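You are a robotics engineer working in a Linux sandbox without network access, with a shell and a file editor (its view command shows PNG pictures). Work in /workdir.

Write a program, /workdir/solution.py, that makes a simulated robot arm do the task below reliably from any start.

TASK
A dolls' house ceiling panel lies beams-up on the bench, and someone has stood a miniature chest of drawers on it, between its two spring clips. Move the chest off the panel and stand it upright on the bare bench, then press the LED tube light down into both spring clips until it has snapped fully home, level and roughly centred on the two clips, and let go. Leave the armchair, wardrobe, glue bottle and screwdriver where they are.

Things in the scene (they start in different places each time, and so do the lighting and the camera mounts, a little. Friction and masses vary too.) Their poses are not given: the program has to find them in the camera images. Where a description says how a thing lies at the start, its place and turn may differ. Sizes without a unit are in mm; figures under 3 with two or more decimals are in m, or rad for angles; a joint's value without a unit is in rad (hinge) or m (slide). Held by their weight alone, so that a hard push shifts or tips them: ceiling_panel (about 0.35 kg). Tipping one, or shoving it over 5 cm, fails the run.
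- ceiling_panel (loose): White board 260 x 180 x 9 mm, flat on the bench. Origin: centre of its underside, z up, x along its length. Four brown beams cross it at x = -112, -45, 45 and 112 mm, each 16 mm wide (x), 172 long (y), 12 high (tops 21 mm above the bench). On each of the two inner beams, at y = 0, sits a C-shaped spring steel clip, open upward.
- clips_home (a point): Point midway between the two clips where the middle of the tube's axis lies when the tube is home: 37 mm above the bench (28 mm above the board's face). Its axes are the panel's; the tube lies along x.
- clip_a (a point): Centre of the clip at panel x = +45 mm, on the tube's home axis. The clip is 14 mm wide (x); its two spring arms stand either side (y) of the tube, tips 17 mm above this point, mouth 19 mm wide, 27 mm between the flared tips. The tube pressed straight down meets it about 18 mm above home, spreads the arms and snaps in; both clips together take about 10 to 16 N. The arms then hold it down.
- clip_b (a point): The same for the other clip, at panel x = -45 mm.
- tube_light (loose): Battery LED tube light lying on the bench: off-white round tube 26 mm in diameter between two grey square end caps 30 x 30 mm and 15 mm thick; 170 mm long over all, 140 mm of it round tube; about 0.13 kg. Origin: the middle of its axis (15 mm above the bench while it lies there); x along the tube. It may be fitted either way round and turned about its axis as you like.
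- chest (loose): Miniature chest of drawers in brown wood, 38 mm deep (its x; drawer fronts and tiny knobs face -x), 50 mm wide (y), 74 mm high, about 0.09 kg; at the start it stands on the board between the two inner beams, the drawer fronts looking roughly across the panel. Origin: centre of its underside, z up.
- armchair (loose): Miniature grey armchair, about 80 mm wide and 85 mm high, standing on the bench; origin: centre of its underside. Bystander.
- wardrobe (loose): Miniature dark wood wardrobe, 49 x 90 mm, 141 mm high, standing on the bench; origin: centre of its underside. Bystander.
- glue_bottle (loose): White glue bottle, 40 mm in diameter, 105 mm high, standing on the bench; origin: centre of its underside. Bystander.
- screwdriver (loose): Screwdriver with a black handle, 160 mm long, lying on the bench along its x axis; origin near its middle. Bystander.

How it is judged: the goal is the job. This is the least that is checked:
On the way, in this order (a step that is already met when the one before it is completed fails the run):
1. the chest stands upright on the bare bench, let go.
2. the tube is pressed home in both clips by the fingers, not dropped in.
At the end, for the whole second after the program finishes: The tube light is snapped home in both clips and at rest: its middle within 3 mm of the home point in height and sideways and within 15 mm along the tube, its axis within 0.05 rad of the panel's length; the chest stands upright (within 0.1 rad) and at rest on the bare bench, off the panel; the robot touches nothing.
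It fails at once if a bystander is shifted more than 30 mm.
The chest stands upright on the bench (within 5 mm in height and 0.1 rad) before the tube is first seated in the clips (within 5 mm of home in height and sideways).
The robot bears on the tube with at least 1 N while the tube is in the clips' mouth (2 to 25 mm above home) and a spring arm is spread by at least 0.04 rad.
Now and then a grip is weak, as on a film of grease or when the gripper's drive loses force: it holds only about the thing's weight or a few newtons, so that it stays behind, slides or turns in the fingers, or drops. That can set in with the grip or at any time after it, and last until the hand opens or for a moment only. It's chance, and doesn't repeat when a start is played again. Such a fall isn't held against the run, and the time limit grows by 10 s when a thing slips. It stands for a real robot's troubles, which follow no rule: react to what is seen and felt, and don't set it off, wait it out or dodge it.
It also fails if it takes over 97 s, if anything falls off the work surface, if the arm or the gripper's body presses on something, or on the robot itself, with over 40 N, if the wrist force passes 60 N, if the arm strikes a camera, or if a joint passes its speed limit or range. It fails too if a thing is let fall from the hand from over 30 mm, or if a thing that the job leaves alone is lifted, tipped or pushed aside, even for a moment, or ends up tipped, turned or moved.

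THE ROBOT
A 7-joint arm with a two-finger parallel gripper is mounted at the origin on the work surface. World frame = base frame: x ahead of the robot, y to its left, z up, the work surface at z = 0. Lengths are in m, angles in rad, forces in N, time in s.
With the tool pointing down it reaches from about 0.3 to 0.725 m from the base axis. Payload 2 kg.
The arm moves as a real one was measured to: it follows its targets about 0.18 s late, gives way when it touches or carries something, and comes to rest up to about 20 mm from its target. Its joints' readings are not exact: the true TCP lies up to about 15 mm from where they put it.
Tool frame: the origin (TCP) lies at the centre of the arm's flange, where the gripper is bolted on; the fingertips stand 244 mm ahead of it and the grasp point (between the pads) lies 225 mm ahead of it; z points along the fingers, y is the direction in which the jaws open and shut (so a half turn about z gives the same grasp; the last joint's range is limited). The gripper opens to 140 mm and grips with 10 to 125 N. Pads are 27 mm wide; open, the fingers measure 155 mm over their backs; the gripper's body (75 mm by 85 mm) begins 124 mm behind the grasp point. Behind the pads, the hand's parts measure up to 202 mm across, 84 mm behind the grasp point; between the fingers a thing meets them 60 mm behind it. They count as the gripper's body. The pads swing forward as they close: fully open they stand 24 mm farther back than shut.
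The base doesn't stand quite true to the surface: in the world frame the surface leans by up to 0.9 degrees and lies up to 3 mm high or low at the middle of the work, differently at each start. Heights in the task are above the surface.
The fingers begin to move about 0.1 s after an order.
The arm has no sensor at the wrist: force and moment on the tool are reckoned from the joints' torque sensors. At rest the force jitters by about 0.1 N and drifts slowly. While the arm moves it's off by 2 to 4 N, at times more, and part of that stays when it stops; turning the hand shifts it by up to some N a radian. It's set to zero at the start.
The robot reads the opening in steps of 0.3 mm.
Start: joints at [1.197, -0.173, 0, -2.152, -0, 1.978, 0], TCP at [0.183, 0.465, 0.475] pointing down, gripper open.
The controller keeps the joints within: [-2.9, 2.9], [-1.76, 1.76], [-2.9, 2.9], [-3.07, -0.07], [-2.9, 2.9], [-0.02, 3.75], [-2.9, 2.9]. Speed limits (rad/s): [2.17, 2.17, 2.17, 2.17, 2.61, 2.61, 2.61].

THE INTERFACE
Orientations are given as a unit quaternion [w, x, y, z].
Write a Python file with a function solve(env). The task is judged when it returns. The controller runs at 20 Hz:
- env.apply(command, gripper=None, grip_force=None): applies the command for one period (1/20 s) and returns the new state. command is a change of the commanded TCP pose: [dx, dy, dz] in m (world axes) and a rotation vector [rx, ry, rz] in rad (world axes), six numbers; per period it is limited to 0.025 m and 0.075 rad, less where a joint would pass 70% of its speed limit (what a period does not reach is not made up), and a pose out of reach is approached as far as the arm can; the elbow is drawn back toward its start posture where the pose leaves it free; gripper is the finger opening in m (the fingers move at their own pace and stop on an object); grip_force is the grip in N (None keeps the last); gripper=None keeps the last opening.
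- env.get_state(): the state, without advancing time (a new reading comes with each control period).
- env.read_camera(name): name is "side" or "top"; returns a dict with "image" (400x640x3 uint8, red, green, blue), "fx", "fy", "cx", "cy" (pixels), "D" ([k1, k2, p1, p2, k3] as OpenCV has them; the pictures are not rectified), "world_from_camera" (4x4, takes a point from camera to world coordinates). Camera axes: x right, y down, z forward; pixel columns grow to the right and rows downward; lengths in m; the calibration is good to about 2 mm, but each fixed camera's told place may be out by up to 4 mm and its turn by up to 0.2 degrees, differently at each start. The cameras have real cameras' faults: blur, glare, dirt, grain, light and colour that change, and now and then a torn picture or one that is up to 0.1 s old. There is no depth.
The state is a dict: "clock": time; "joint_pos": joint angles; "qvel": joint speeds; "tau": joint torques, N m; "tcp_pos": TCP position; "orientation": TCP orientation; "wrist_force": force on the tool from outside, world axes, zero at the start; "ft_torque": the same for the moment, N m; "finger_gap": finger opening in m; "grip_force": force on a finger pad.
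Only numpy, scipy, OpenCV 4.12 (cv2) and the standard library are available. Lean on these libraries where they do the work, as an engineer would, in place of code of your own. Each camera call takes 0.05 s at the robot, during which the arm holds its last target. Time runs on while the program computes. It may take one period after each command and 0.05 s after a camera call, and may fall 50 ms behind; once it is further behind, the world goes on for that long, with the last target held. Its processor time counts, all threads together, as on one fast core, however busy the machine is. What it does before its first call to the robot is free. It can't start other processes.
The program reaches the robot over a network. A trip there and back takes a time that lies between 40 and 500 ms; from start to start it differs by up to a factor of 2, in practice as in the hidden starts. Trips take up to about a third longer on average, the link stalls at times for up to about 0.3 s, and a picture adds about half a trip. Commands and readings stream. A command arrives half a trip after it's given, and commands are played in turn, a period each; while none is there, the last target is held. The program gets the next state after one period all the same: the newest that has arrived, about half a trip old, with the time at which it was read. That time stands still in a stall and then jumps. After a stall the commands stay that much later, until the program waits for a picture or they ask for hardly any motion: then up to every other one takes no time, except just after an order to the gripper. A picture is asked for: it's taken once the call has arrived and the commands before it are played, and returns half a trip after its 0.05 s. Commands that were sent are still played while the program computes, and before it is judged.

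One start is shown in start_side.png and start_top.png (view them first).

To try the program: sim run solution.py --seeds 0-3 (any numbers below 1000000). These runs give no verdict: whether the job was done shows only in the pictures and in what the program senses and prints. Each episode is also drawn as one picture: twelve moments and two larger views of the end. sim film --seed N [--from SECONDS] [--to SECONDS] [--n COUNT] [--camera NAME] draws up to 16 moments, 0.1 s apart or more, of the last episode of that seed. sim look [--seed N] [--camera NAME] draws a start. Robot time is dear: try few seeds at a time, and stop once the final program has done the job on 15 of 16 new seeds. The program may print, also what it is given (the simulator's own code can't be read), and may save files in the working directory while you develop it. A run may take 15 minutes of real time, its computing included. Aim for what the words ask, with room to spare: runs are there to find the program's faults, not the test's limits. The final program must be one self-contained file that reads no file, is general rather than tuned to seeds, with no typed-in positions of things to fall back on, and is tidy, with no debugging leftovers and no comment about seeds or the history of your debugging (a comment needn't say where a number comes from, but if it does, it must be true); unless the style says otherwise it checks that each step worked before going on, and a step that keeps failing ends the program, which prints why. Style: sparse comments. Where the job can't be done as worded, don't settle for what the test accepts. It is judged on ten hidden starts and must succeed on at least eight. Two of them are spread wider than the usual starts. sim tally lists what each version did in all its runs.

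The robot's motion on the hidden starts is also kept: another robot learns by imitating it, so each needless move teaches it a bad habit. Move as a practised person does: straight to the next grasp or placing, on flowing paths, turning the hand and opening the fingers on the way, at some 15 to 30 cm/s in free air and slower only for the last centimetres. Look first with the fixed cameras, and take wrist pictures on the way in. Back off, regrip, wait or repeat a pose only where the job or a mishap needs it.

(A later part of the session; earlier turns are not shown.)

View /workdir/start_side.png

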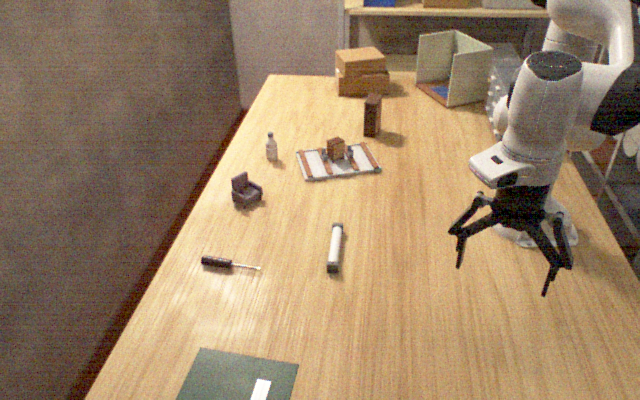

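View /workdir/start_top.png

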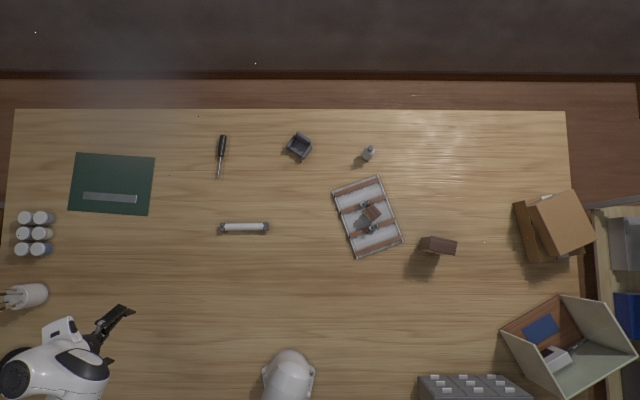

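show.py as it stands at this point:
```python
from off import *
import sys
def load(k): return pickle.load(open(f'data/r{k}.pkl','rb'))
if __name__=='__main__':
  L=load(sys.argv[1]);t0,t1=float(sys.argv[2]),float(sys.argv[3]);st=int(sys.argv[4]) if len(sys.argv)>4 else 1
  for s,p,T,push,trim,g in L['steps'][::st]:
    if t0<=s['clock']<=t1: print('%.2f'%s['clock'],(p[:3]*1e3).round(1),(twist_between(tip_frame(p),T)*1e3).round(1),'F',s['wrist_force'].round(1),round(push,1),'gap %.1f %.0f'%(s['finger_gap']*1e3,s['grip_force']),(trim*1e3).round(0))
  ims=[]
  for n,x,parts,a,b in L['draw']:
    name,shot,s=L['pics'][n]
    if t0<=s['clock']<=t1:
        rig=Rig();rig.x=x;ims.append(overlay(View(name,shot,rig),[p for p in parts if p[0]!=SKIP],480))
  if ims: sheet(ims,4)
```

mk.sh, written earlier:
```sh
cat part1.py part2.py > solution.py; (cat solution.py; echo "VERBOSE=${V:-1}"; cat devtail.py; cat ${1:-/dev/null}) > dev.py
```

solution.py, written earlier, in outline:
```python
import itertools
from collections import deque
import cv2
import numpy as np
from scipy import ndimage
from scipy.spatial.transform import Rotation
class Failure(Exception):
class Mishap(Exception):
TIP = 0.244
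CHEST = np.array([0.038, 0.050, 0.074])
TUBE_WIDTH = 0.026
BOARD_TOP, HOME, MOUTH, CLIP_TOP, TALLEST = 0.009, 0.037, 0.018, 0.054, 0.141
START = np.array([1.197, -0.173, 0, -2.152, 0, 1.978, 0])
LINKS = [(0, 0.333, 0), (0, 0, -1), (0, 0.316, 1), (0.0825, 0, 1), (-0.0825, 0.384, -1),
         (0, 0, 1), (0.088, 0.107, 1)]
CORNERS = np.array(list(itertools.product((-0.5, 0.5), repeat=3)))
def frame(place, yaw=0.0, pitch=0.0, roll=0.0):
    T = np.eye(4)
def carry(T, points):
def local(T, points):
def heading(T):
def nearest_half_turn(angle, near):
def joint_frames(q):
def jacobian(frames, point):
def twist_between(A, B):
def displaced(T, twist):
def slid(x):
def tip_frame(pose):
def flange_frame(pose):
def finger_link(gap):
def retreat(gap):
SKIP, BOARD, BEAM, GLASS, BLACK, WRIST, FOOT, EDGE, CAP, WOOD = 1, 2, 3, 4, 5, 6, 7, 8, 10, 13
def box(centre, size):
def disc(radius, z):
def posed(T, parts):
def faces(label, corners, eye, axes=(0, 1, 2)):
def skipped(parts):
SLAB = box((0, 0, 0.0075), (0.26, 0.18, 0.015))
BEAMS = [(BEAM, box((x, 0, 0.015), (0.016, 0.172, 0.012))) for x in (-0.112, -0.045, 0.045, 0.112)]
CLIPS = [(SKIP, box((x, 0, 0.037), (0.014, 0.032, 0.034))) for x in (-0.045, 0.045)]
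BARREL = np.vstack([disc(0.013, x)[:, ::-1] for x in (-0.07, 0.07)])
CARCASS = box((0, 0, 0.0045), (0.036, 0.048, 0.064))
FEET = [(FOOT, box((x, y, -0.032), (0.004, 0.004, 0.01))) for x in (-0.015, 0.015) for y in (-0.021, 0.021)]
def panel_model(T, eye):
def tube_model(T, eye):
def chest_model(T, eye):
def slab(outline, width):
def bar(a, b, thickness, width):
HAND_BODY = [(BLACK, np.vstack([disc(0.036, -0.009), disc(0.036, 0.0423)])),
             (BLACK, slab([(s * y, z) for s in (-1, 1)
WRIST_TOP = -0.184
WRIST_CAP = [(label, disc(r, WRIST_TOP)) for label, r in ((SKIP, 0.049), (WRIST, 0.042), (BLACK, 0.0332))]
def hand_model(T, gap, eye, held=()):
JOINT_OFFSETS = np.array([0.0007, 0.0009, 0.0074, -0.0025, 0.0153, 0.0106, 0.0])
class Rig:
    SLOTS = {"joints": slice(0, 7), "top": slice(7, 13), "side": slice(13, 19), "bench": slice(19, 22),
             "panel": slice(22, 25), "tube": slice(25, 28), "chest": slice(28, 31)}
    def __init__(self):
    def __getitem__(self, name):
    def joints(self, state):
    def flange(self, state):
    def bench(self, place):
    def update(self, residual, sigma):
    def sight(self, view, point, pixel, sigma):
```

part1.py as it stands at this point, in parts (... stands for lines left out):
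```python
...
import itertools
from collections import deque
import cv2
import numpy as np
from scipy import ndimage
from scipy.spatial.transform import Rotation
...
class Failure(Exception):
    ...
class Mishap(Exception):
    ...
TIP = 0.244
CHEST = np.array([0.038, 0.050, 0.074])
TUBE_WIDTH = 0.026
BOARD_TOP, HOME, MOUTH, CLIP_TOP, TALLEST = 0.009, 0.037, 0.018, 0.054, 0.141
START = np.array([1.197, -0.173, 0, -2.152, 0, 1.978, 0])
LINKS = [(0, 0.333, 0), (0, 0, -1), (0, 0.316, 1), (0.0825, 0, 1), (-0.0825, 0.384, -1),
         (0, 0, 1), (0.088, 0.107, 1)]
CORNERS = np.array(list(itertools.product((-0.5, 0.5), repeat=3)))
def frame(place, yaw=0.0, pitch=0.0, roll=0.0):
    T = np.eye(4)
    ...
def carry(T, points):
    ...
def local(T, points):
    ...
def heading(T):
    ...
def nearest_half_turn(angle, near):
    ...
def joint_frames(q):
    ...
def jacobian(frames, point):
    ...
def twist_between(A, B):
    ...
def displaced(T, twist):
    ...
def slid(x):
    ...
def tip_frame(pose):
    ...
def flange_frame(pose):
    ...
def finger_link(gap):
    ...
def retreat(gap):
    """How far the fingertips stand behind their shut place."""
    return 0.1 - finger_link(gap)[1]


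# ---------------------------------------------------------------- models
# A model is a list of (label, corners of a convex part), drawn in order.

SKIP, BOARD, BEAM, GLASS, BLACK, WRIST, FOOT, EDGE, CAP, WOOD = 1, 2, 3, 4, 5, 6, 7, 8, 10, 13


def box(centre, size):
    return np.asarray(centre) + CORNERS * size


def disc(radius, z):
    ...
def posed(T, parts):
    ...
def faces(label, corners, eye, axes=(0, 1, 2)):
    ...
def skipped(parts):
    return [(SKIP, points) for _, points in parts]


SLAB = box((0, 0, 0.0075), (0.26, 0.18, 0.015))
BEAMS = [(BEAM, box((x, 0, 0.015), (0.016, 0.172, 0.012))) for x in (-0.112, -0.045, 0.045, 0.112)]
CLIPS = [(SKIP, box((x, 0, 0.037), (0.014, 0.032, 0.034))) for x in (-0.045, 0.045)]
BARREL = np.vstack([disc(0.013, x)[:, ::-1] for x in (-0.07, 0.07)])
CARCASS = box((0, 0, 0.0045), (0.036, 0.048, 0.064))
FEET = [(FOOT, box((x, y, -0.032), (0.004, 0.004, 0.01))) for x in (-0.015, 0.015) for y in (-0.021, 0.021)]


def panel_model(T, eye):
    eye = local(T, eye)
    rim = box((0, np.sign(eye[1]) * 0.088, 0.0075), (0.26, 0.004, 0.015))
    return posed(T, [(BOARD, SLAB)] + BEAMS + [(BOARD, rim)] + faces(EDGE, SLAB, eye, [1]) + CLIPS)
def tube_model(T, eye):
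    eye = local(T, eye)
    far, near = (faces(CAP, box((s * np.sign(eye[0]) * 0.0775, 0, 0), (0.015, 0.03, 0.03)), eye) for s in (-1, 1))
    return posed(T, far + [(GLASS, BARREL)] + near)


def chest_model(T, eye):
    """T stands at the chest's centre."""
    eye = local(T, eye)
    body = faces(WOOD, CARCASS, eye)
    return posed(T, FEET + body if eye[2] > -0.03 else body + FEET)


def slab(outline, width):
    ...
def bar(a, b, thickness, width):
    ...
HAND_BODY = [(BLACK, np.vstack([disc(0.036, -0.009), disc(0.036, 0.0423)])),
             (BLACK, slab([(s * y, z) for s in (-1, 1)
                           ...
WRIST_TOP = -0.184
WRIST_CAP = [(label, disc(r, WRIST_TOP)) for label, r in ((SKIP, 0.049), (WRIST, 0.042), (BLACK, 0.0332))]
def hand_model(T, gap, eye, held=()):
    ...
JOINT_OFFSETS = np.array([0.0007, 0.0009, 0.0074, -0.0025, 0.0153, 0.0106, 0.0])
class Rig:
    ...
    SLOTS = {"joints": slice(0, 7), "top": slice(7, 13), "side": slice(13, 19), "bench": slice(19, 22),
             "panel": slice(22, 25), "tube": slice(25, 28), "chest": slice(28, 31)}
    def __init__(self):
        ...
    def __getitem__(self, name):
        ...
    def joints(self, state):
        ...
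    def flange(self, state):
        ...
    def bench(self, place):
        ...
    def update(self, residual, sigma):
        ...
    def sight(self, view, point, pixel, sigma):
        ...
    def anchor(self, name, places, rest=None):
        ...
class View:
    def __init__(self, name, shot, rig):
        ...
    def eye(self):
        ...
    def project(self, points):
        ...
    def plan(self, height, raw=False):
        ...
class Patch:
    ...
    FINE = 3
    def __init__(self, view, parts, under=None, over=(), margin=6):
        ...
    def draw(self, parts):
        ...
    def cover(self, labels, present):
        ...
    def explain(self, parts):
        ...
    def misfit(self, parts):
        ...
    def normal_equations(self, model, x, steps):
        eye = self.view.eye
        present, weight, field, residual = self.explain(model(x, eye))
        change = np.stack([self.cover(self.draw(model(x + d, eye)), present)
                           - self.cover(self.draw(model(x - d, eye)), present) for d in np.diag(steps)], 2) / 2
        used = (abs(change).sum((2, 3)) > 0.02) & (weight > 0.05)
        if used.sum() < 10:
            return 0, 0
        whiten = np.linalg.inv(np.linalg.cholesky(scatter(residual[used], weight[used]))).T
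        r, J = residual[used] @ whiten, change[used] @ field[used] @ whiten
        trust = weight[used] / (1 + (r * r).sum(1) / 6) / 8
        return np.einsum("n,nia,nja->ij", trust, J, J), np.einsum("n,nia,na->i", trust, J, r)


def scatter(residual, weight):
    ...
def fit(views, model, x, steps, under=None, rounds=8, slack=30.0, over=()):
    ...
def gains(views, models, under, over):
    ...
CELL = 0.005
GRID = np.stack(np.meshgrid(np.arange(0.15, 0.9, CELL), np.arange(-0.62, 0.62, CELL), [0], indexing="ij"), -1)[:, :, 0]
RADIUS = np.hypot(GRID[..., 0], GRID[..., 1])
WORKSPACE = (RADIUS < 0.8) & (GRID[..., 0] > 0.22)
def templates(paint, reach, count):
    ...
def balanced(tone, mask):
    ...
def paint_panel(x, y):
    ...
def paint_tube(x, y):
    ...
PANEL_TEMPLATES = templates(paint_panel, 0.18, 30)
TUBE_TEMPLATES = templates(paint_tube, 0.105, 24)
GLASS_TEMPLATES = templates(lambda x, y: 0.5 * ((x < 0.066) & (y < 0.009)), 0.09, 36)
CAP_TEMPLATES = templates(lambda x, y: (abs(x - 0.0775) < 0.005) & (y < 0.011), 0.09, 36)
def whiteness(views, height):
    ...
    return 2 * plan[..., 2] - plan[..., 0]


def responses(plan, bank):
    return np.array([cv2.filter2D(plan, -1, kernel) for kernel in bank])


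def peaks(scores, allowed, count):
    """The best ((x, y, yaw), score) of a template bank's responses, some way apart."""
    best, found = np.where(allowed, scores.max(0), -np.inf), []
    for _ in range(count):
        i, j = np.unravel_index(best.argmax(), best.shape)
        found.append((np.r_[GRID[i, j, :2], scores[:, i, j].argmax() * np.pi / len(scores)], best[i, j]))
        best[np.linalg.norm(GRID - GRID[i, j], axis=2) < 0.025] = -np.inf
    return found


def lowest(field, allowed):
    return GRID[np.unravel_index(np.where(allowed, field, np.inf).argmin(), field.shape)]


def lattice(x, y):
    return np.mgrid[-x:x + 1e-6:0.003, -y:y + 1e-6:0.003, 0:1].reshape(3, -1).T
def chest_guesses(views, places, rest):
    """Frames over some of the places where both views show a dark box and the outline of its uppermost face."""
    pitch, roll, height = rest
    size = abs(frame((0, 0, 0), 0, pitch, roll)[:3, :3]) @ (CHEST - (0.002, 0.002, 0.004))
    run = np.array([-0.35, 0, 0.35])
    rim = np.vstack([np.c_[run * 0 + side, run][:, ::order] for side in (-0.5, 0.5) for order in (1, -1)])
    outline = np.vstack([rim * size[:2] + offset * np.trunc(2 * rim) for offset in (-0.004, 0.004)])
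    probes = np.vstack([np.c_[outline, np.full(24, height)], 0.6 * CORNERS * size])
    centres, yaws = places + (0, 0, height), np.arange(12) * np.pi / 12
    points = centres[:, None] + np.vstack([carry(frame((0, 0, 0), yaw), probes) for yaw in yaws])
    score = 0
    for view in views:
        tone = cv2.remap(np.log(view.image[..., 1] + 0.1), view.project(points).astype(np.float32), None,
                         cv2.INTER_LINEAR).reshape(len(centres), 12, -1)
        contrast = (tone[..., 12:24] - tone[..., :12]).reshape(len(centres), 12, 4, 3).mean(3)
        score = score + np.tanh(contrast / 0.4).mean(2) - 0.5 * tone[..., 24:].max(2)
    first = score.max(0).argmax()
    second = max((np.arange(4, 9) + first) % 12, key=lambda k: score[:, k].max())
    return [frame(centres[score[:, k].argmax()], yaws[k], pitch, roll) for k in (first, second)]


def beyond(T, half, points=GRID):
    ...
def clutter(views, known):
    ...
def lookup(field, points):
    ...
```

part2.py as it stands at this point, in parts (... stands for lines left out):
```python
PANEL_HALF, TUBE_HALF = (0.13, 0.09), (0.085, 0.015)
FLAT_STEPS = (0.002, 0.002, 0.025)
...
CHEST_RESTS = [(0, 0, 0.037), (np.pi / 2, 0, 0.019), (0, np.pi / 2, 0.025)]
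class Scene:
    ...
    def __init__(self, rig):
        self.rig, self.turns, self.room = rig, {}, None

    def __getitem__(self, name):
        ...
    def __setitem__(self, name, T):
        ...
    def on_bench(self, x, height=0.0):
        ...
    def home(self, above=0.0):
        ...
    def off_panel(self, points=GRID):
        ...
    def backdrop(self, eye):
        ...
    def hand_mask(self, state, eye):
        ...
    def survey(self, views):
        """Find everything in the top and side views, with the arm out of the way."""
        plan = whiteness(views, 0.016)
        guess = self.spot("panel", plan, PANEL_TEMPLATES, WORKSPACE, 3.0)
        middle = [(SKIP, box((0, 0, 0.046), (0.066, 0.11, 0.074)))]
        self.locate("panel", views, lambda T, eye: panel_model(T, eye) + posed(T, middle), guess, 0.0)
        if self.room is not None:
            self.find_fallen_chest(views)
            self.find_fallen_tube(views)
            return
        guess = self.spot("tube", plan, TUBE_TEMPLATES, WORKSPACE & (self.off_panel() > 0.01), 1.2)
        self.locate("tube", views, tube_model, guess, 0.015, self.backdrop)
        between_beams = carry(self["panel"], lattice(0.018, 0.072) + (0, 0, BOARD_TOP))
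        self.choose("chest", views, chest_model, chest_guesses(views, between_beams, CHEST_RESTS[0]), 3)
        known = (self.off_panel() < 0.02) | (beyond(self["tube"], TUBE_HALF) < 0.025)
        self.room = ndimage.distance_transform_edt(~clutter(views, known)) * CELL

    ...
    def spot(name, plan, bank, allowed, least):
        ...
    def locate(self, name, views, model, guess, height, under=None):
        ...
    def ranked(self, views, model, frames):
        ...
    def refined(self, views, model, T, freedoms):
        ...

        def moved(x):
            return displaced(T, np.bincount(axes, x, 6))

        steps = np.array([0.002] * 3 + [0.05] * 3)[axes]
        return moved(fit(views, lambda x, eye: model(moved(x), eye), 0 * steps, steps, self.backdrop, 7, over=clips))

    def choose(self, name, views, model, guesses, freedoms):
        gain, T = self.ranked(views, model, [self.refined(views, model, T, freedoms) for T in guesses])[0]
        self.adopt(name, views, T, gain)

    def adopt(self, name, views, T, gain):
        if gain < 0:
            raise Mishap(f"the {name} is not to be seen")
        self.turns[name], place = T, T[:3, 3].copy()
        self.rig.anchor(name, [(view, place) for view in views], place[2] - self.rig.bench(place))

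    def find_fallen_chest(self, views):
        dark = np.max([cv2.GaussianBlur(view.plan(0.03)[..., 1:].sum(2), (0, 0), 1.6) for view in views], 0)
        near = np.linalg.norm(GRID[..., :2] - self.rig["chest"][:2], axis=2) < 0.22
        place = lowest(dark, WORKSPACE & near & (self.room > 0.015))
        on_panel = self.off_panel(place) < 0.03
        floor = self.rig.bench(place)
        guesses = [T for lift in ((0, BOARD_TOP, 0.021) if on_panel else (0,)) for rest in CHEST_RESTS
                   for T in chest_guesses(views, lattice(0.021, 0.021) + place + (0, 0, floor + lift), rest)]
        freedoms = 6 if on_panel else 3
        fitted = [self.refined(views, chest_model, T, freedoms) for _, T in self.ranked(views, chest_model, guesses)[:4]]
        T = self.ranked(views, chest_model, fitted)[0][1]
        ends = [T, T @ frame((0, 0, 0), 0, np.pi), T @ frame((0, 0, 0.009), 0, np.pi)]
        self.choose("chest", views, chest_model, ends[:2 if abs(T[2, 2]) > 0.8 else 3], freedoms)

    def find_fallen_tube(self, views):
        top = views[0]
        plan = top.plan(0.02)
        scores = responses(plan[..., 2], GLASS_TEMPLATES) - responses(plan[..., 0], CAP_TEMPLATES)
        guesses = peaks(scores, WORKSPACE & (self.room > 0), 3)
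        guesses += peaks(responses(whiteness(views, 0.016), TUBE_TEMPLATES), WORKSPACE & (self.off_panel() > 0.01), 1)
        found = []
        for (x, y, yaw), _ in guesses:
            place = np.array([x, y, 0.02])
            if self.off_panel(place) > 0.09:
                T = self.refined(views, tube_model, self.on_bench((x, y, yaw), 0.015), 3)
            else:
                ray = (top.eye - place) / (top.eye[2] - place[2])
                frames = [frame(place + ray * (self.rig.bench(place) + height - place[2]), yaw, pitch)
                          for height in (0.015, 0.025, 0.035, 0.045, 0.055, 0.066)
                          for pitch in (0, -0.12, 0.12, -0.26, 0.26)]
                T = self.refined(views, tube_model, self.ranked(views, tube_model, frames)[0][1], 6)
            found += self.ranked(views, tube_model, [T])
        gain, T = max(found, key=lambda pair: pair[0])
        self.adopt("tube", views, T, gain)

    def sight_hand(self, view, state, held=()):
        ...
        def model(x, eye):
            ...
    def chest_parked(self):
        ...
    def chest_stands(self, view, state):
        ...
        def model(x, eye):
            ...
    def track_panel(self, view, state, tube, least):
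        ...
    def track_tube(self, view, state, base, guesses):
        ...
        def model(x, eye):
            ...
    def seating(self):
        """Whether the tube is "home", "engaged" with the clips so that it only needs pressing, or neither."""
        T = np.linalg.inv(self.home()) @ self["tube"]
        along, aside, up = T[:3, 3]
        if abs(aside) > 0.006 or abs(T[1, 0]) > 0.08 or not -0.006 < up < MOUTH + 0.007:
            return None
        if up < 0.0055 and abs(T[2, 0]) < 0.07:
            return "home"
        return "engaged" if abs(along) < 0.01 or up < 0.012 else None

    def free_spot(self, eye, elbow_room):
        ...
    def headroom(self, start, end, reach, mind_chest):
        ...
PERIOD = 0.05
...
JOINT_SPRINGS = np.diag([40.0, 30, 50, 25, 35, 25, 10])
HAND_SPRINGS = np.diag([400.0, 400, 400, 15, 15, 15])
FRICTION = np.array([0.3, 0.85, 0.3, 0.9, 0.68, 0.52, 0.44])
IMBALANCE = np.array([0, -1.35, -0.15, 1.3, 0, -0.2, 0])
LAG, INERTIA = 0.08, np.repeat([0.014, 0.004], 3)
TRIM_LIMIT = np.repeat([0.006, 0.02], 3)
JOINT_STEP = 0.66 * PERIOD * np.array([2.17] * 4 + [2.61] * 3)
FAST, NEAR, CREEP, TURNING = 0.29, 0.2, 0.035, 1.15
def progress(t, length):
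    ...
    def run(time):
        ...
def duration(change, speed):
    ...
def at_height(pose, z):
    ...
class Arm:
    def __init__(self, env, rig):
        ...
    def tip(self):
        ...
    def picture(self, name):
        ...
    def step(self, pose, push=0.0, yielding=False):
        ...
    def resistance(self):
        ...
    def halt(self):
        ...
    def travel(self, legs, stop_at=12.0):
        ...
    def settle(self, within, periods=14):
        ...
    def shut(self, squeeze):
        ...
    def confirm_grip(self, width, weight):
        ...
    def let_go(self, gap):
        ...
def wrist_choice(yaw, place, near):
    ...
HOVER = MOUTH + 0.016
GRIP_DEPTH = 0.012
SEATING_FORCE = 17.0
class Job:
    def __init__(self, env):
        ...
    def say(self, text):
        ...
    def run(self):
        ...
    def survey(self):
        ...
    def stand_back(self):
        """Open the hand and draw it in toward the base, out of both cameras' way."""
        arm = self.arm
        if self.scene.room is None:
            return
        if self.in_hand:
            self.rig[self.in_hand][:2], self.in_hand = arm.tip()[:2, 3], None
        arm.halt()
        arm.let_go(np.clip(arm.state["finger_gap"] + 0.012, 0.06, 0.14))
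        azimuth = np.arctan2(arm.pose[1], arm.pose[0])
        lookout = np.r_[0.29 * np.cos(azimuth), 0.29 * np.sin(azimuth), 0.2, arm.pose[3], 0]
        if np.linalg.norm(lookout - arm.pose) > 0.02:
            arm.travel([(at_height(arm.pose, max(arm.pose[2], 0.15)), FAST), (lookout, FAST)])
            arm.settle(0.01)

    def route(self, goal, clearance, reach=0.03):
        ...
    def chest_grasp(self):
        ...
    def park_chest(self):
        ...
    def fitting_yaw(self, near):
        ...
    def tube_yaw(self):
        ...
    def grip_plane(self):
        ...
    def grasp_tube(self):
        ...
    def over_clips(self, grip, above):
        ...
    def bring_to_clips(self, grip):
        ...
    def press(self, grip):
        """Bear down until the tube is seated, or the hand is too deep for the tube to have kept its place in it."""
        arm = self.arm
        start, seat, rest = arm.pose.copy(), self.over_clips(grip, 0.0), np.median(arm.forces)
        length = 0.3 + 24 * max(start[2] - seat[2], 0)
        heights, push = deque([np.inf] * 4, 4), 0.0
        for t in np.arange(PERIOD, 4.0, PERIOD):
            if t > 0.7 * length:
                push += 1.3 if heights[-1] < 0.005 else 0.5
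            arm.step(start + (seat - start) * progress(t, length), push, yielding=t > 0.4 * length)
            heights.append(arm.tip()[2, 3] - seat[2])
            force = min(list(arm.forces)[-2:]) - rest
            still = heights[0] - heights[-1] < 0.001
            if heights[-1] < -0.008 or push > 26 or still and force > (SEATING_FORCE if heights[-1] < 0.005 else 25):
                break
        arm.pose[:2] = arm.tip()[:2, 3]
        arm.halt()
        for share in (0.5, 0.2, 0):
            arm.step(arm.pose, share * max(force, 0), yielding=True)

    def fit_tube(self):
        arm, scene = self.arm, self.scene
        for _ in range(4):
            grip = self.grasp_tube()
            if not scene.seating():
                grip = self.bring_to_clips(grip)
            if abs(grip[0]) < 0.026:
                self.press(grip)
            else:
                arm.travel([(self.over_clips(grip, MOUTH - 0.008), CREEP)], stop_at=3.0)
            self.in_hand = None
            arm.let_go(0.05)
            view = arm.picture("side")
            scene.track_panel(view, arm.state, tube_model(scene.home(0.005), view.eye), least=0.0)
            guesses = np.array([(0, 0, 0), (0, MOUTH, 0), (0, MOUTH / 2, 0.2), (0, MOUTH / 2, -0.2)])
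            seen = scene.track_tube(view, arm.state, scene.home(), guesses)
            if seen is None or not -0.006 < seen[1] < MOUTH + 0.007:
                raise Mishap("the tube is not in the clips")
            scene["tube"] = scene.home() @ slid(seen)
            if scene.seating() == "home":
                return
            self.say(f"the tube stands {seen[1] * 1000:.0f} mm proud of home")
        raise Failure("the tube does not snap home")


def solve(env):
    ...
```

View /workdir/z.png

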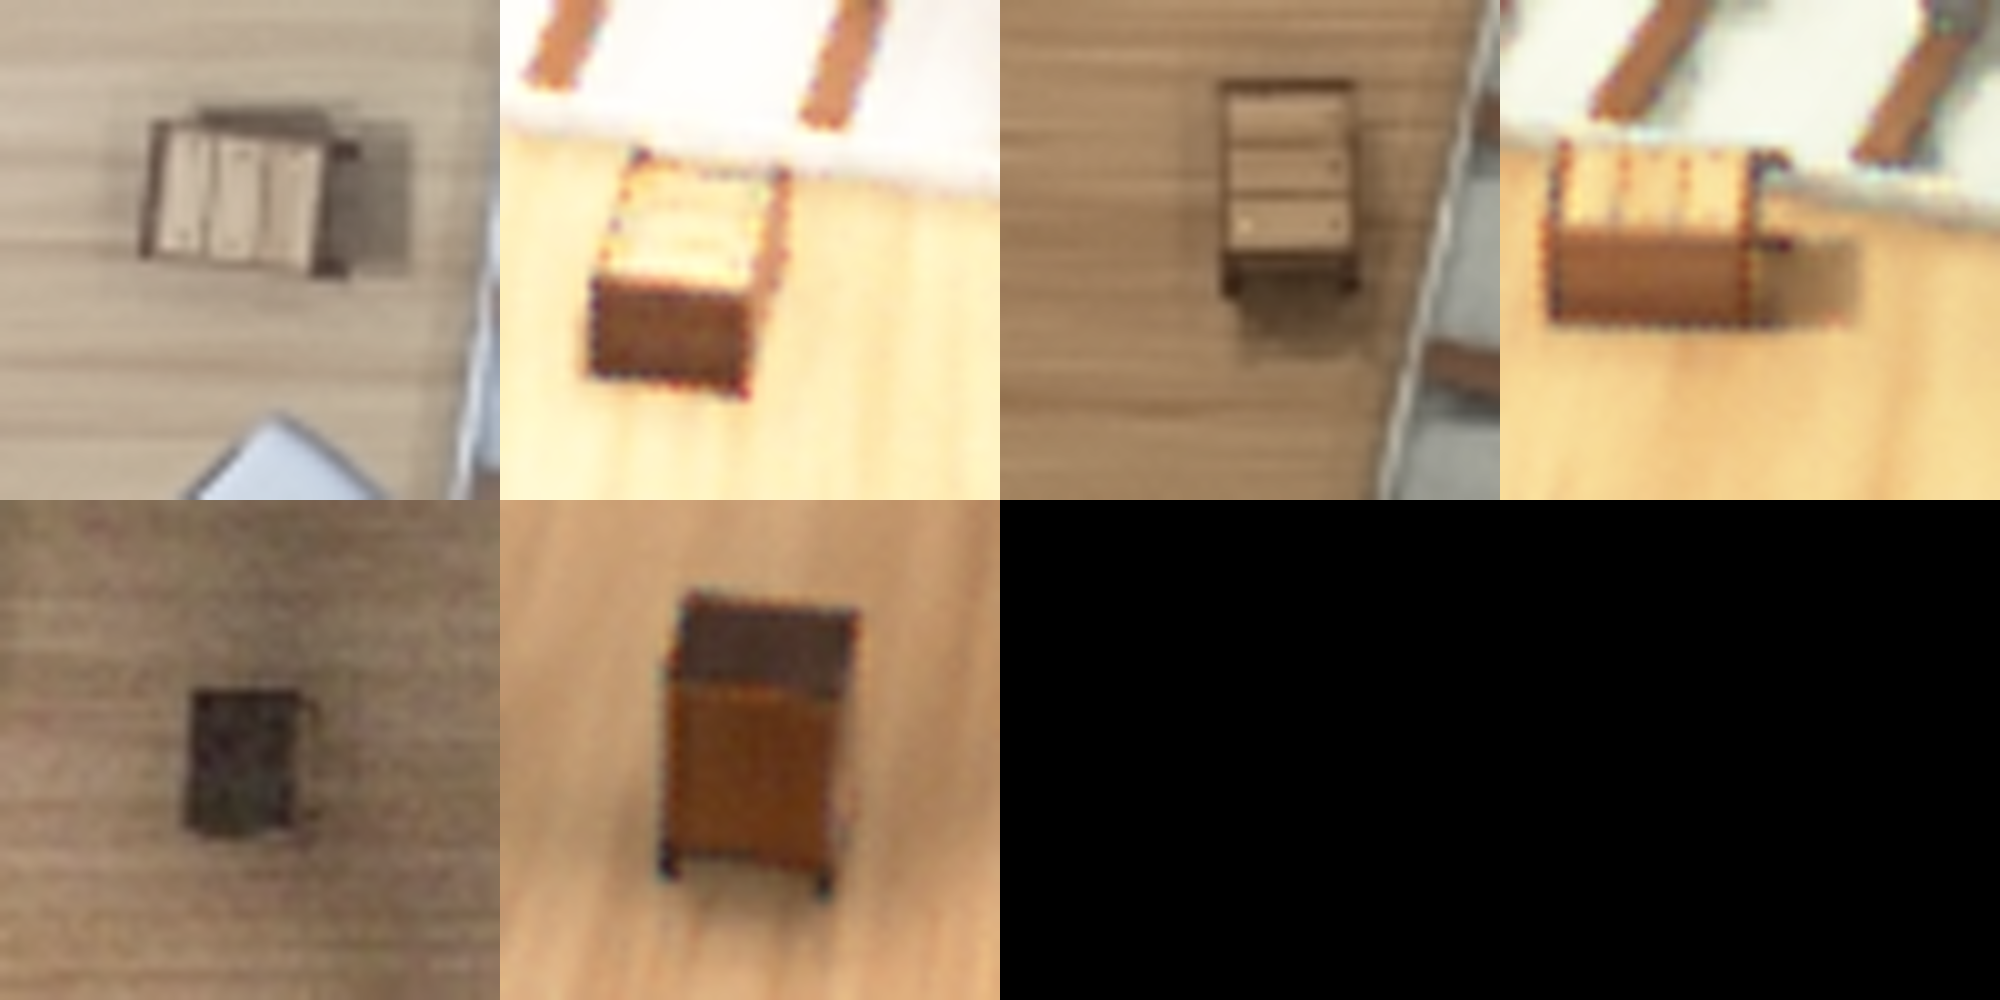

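```bash
cd /workdir; python3 - <<'E'
s=open('part1.py').read()
def rep(a,b):
    global s
    assert a in s,a
    s=s.replace(a,b)
rep("SKIP, BOARD, BEAM, GLASS, BLACK, WRIST, FOOT, EDGE, CAP, WOOD = 1, 2, 3, 4, 5, 6, 7, 8, 10, 13",
    "SKIP, BOARD, BEAM, BLACK, WRIST, TRIM = range(1, 7)\nEDGE, CAP, WOOD, GLASS = range(7, 19, 3)")
rep('''BARREL = np.vstack([disc(0.013, x)[:, ::-1] for x in (-0.07, 0.07)])
''','')
rep('''CARCASS = box((0, 0, 0.0045), (0.036, 0.048, 0.064))
FEET = [(FOOT,''','''CARCASS = box((0, 0, 0.0048), (0.037, 0.049, 0.0635))
CHEST_FACES = [box((0, 0, 0.0048), size) for size in ((0.037, 0.043, 0.056), (0.034, 0.049, 0.056))] + [CARCASS]
FEET = [(TRIM,''')
rep("for x in (-0.015, 0.015) for y in (-0.021, 0.021)","for x in (-0.0145, 0.0145) for y in (-0.021, 0.021)")
rep('''    return posed(T, far + [(GLASS, BARREL)] + near)''','''    # The glass is drawn in three strips, as the light shades it round.
    angles = np.arctan2(eye[2], eye[1]) + np.radians([-90, -55, -22, 0, 22, 55, 90])
    strips = [(GLASS + k, np.array([(x, 0.013 * np.cos(a), 0.013 * np.sin(a)) for a in angles[2 * k:2 * k + 3]
                                    for x in (-0.07, 0.07)])) for k in range(3)]
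    return posed(T, far + strips + near)''')
rep('''    body = faces(WOOD, CARCASS, eye)
''','''    body = [(TRIM, CARCASS)] + [faces(WOOD, corners, eye, [k])[0] for k, corners in enumerate(CHEST_FACES)]
''')
rep("for offset in (-0.004, 0.004)])","for offset in (-0.001, 0.005)])")
rep("Frames over some of the places where both views show a dark box and the outline of its uppermost face.","Frames over some of the places where both views show the dark outline of the chest's uppermost face.")
rep("- 0.5 * tone[..., 24:].max(2)","- 0.5 * np.sort(tone[..., 24:], 2)[..., 3 if pitch else 7]")
rep('''def lowest(field''','''def change(views, earlier):
    """How much both cameras' plans differ from earlier ones."""
    differences = [np.linalg.norm(np.log((now.plan(0.025) + 0.1) / (then.plan(0.025) + 0.1)), axis=2)
                   for now, then in zip(views, earlier)]
    return cv2.GaussianBlur(np.minimum(*[cv2.dilate(d, np.ones((3, 3))) for d in differences]), (0, 0), 3)


def lowest(field''')
rep("np.linalg.norm(GRID - GRID[i, j], axis=2) < 0.025","np.linalg.norm(GRID - GRID[i, j], axis=2) < apart")
rep("def peaks(scores, allowed, count):","def peaks(scores, allowed, count, apart=0.025):")
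rep("        change = np.stack([self.cover(self.draw(model(x + d, eye)), present)\n                           - self","        slopes = np.stack([self.cover(self.draw(model(x + d, eye)), present)\n                           - self")
rep("abs(change).sum","abs(slopes).sum");rep("change[used]","slopes[used]")
open('part1.py','w').write(s)
s=open('part2.py').read()
a=s.index("    def find_fallen_chest");b=s.index("    def find_fallen_tube")
s=s[:a]+'''    def find_fallen_chest(self, views):
        last = self["chest"]
        gain, T = self.best(views, chest_model, [last], 3)
        if gain > 0.6 and T[2, 2] > 0.97 and np.linalg.norm(T[:3, 3] - last[:3, 3]) < 0.005:
            self.adopt("chest", views, gain, T)
            return
        allowed = WORKSPACE & (self.room > 0.015) & (np.linalg.norm(GRID - last[:3, 3], axis=2) < 0.4)
        places = [x for x, _ in peaks(change(views, self.first_views)[None], allowed, 2, apart=0.06)]
        found = []
        for place in places + [last[:3, 3] * (1, 1, 0)]:
            lifts = (0, BOARD_TOP, 0.021) if self.off_panel(place) < 0.03 else (0,)
            around = lattice(0.024, 0.024) + place + (0, 0, self.rig.bench(place))
            guesses = [T for lift in lifts for rest in CHEST_RESTS
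                       for T in chest_guesses(views, around + (0, 0, lift), rest)]
            found += self.ranked(views, chest_model, guesses)[:3]
        found = [T for _, T in sorted(found, key=lambda pair: -pair[0])[:3]]
        freedoms = 6 if self.off_panel(found[0][:3, 3]) < 0.03 else 3
        _, T = self.best(views, chest_model, found, freedoms)
        reversed_ = [T @ frame((0, 0, shift), 0, np.pi) for shift in ((0,) if abs(T[2, 2]) > 0.8 else (0, 0.009))]
        self.adopt("chest", views, *self.best(views, chest_model, [T] + reversed_, freedoms))

'''+s[b:]
rep('''    def choose(self, name, views, model, guesses, freedoms):
        gain, T = self.ranked(views, model, [self.refined(views, model, T, freedoms) for T in guesses])[0]
        self.adopt(name, views, T, gain)

    def adopt(self, name, views, T, gain):''','''    def best(self, views, model, guesses, freedoms):
        return self.ranked(views, model, [self.refined(views, model, T, freedoms) for T in guesses])[0]

    def adopt(self, name, views, gain, T):''')
rep('''        self.choose("chest", views, chest_model, chest_guesses(views, between_beams, CHEST_RESTS[0]), 3)
''','''        guesses = chest_guesses(views, between_beams, CHEST_RESTS[0])
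        self.adopt("chest", views, *self.best(views, chest_model, guesses, 3))
''')
rep('''* CELL

''','''* CELL
        self.first_views = views

''')
rep("self.rig, self.turns, self.room = rig, {}, None","self.rig, self.turns, self.room, self.first_views = rig, {}, None, None")
rep('''                T = self.refined(views, tube_model, self.on_bench((x, y, yaw), 0.015), 3)
''','''                found.append(self.best(views, tube_model, [self.on_bench((x, y, yaw), 0.015)], 3))
''')
rep('''                T = self.refined(views, tube_model, self.ranked(views, tube_model, frames)[0][1], 6)
            found += self.ranked(views, tube_model, [T])
        gain, T = max(found, key=lambda pair: pair[0])
        self.adopt("tube", views, T, gain)
''','''                found.append(self.best(views, tube_model, [self.ranked(views, tube_model, frames)[0][1]], 6))
        self.adopt("tube", views, *max(found, key=lambda pair: pair[0]))
''')
rep('''        if self.in_hand:
            self.rig[self.in_hand][:2], self.in_hand = arm.tip()[:2, 3], None
''','''        self.in_hand = None
''')
rep("if up < 0.0055 and abs(T[2, 0]) < 0.07","if up < 0.007 and abs(T[2, 0]) < 0.08")
rep("1.3 if heights[-1] < 0.005 else 0.5","1.5 if heights[-1] < 0.008 else 0.6")
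rep("heights[-1] < -0.008 or push > 26 or still and force > (SEATING_FORCE if heights[-1] < 0.005 else 25)","heights[-1] < -0.009 or push > 26 or still and force > (SEATING_FORCE if heights[-1] < 0.008 else 25)")
rep("length = 0.3 + 24 * max","length = 0.25 + 20 * max")
open('part2.py','w').write(s)
E
sh mk.sh; cat > resurvey.py <<'E'
from show import *
import solution as S
ims=[]
ad=Scene.adopt
def adopt(s,n,v,g,T):
    print('   ',n,round(g,2),T[:3,3].round(3),round(heading(T),2),'up',T[:3,2].round(2),'x',T[:3,0].round(2))
    ims.extend(overlay(w,(chest_model if n=='chest' else tube_model)(T,w.eye),330,12) for w in v if n==sys.argv[1] and s.room is not None);ad(s,n,v,g,T)
Scene.adopt=adopt
for key in sys.argv[2:]:
    L=load(key);rig=Rig();sc=Scene(rig);P=L['pics'];sc.survey([View(P[i][0],P[i][1],rig) for i in(0,1)]);k=0
    for n in range(2,len(P)-1):
        if P[n][0]=='top' and np.hypot(*P[n][2]['tcp_pos'][:2])<.34 and k<2:
            k+=1;t=time.process_time()
            try: sc.survey([View(P[i][0],P[i][1],rig) for i in(n,n+1)])
            except Mishap as e: print(e)
            print(key,n,round(time.process_time()-t,2))
sheet(ims,6)
E
cat > seat.py <<'E'
from show import *
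for key in sys.argv[1:]:
    L=load(key);rig=Rig();rig.x=L['scene'][0];sc=Scene(rig);sc.turns=L['scene'][1]
    name,shot,st=[p for p in L['pics'] if p[0]=='side' and .048<p[2]['finger_gap']<.051][0];v=View(name,shot,rig)
    sc.track_panel(v,st,tube_model(sc.home(.005),v.eye),0);x=sc.track_tube(v,st,sc.home(),np.array([(0,0,0),(0,MOUTH,0),(0,.009,.2),(0,.009,-.2)]))
    print(key,x,gains([v],[lambda e,y=y:tube_model(sc.home()@slid(y),e) for y in(x,x+(0,.018,0))],sc.backdrop,sc.hand_mask(st,v.eye)))
E
export OMP_NUM_THREADS=1; python3 seat.py 46025 40962 42137 41393 42585; python3 off.py | cut -d']' -f3- | awk 'NR%3==1'; python3 resurvey.py chest 41735 39539 46025
```

View /workdir/z.png

```text
46025 [-0.0029  0.0007 -0.0145] [ 0.5223 -0.1358]
 [-0.0026  0.0291  0.046 ] -0.98 [10.5, 6.4] [1.29 0.23] 0.63
 [0.0033 0.006  0.046 ] -1.47 [11.1, 5.2] [1.77 0.81] 0.59
 [ 0.005  -0.0068  0.046 ] -0.14 [12.7, 5.0] [1.72 0.51] 0.54
 [-0.0038  0.019   0.046 ] 1.45 [10.0, 6.0] [0.96 0.22] 0.59
 [0.0019 0.0022 0.046 ] -0.03 [13.2, 6.1] [1.77 0.2 ] 0.76
 [-0.0007  0.0238  0.046 ] -0.08 [11.4, 5.0] [1.14 0.37] 0.53
 [-0.0018 -0.0031  0.046 ] -0.17 [11.4, 7.1] [ 1.27 -0.02] 0.7
 [-0.0056  0.0442  0.046 ] -1.5 [10.4, 6.7] [1.45 0.77] 0.5
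 [-0.0063 -0.0092  0.046 ] -0.42 [11.4, 6.8] [1.37 0.26] 0.57
 [0.0075 0.0135 0.046 ] 0.07 [10.9, 6.3] [2.03 0.9 ] 0.93
 [0.0027 0.0284 0.046 ] 0.11 [8.4, 3.1] [1.15 0.25] 0.71
 [0.0023 0.0362 0.046 ] -1.3 [11.7, 7.4] [1.51 0.13] 0.64
    chest 1.16 [ 0.411 -0.286  0.045] 1.34 up [0. 0. 1.] x [0.23 0.97 0.  ]
    chest 0.66 [ 0.432 -0.373  0.076] -1.57 up [-0.06 -0.15 -0.99] x [-0.   -0.99  0.15]
    tube 2.12 [0.494 0.094 0.016] 0.32 up [-0.   -0.01  1.  ] x [0.95 0.31 0.  ]
41735 4 2.65
    chest 0.67 [ 0.431 -0.386  0.056] 1.75 up [0. 0. 1.] x [-0.18  0.98  0.  ]
    tube 2.12 [0.494 0.094 0.016] 0.32 up [-0.   -0.01  1.  ] x [0.95 0.31 0.  ]
41735 6 2.03
    chest 1.26 [ 0.553 -0.258  0.045] 1.22 up [0. 0. 1.] x [0.35 0.94 0.  ]
    chest 0.1 [ 0.54  -0.125  0.036] -3.03 up [ 0.  0. -1.] x [-0.99 -0.11 -0.  ]
    tube 2.99 [0.405 0.26  0.016] 1.74 up [ 0. -0.  1.] x [-0.17  0.99  0.  ]
39539 4 1.55
    chest -0.11 [ 0.526 -0.125  0.018] 1.56 up [0.01 1.   0.  ] x [ 0.  0. -1.]
the chest is not to be seen
39539 7 1.03
    chest 1.35 [0.534 0.27  0.046] 1.07 up [0. 0. 1.] x [0.48 0.88 0.  ]
    chest 2.1 [0.529 0.057 0.037] 1.58 up [0. 0. 1.] x [-0.01  1.    0.  ]
    tube 2.81 [ 0.654 -0.245  0.014] 1.65 up [ 0. -0.  1.] x [-0.08  1.    0.  ]
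46025 4 1.92
Traceback (most recent call last):
  File "/workdir/seat.py", line 6, in <module>
    print(key,x,gains([v],[lambda e,y=y:tube_model(sc.home()@slid(y),e) for y in(x,x+(0,.018,0))],sc.backdrop,sc.hand_mask(st,v.eye)))
                                                                                   ~^~~~~~~~~~~
TypeError: unsupported operand type(s) for +: 'NoneType' and 'tuple'
```

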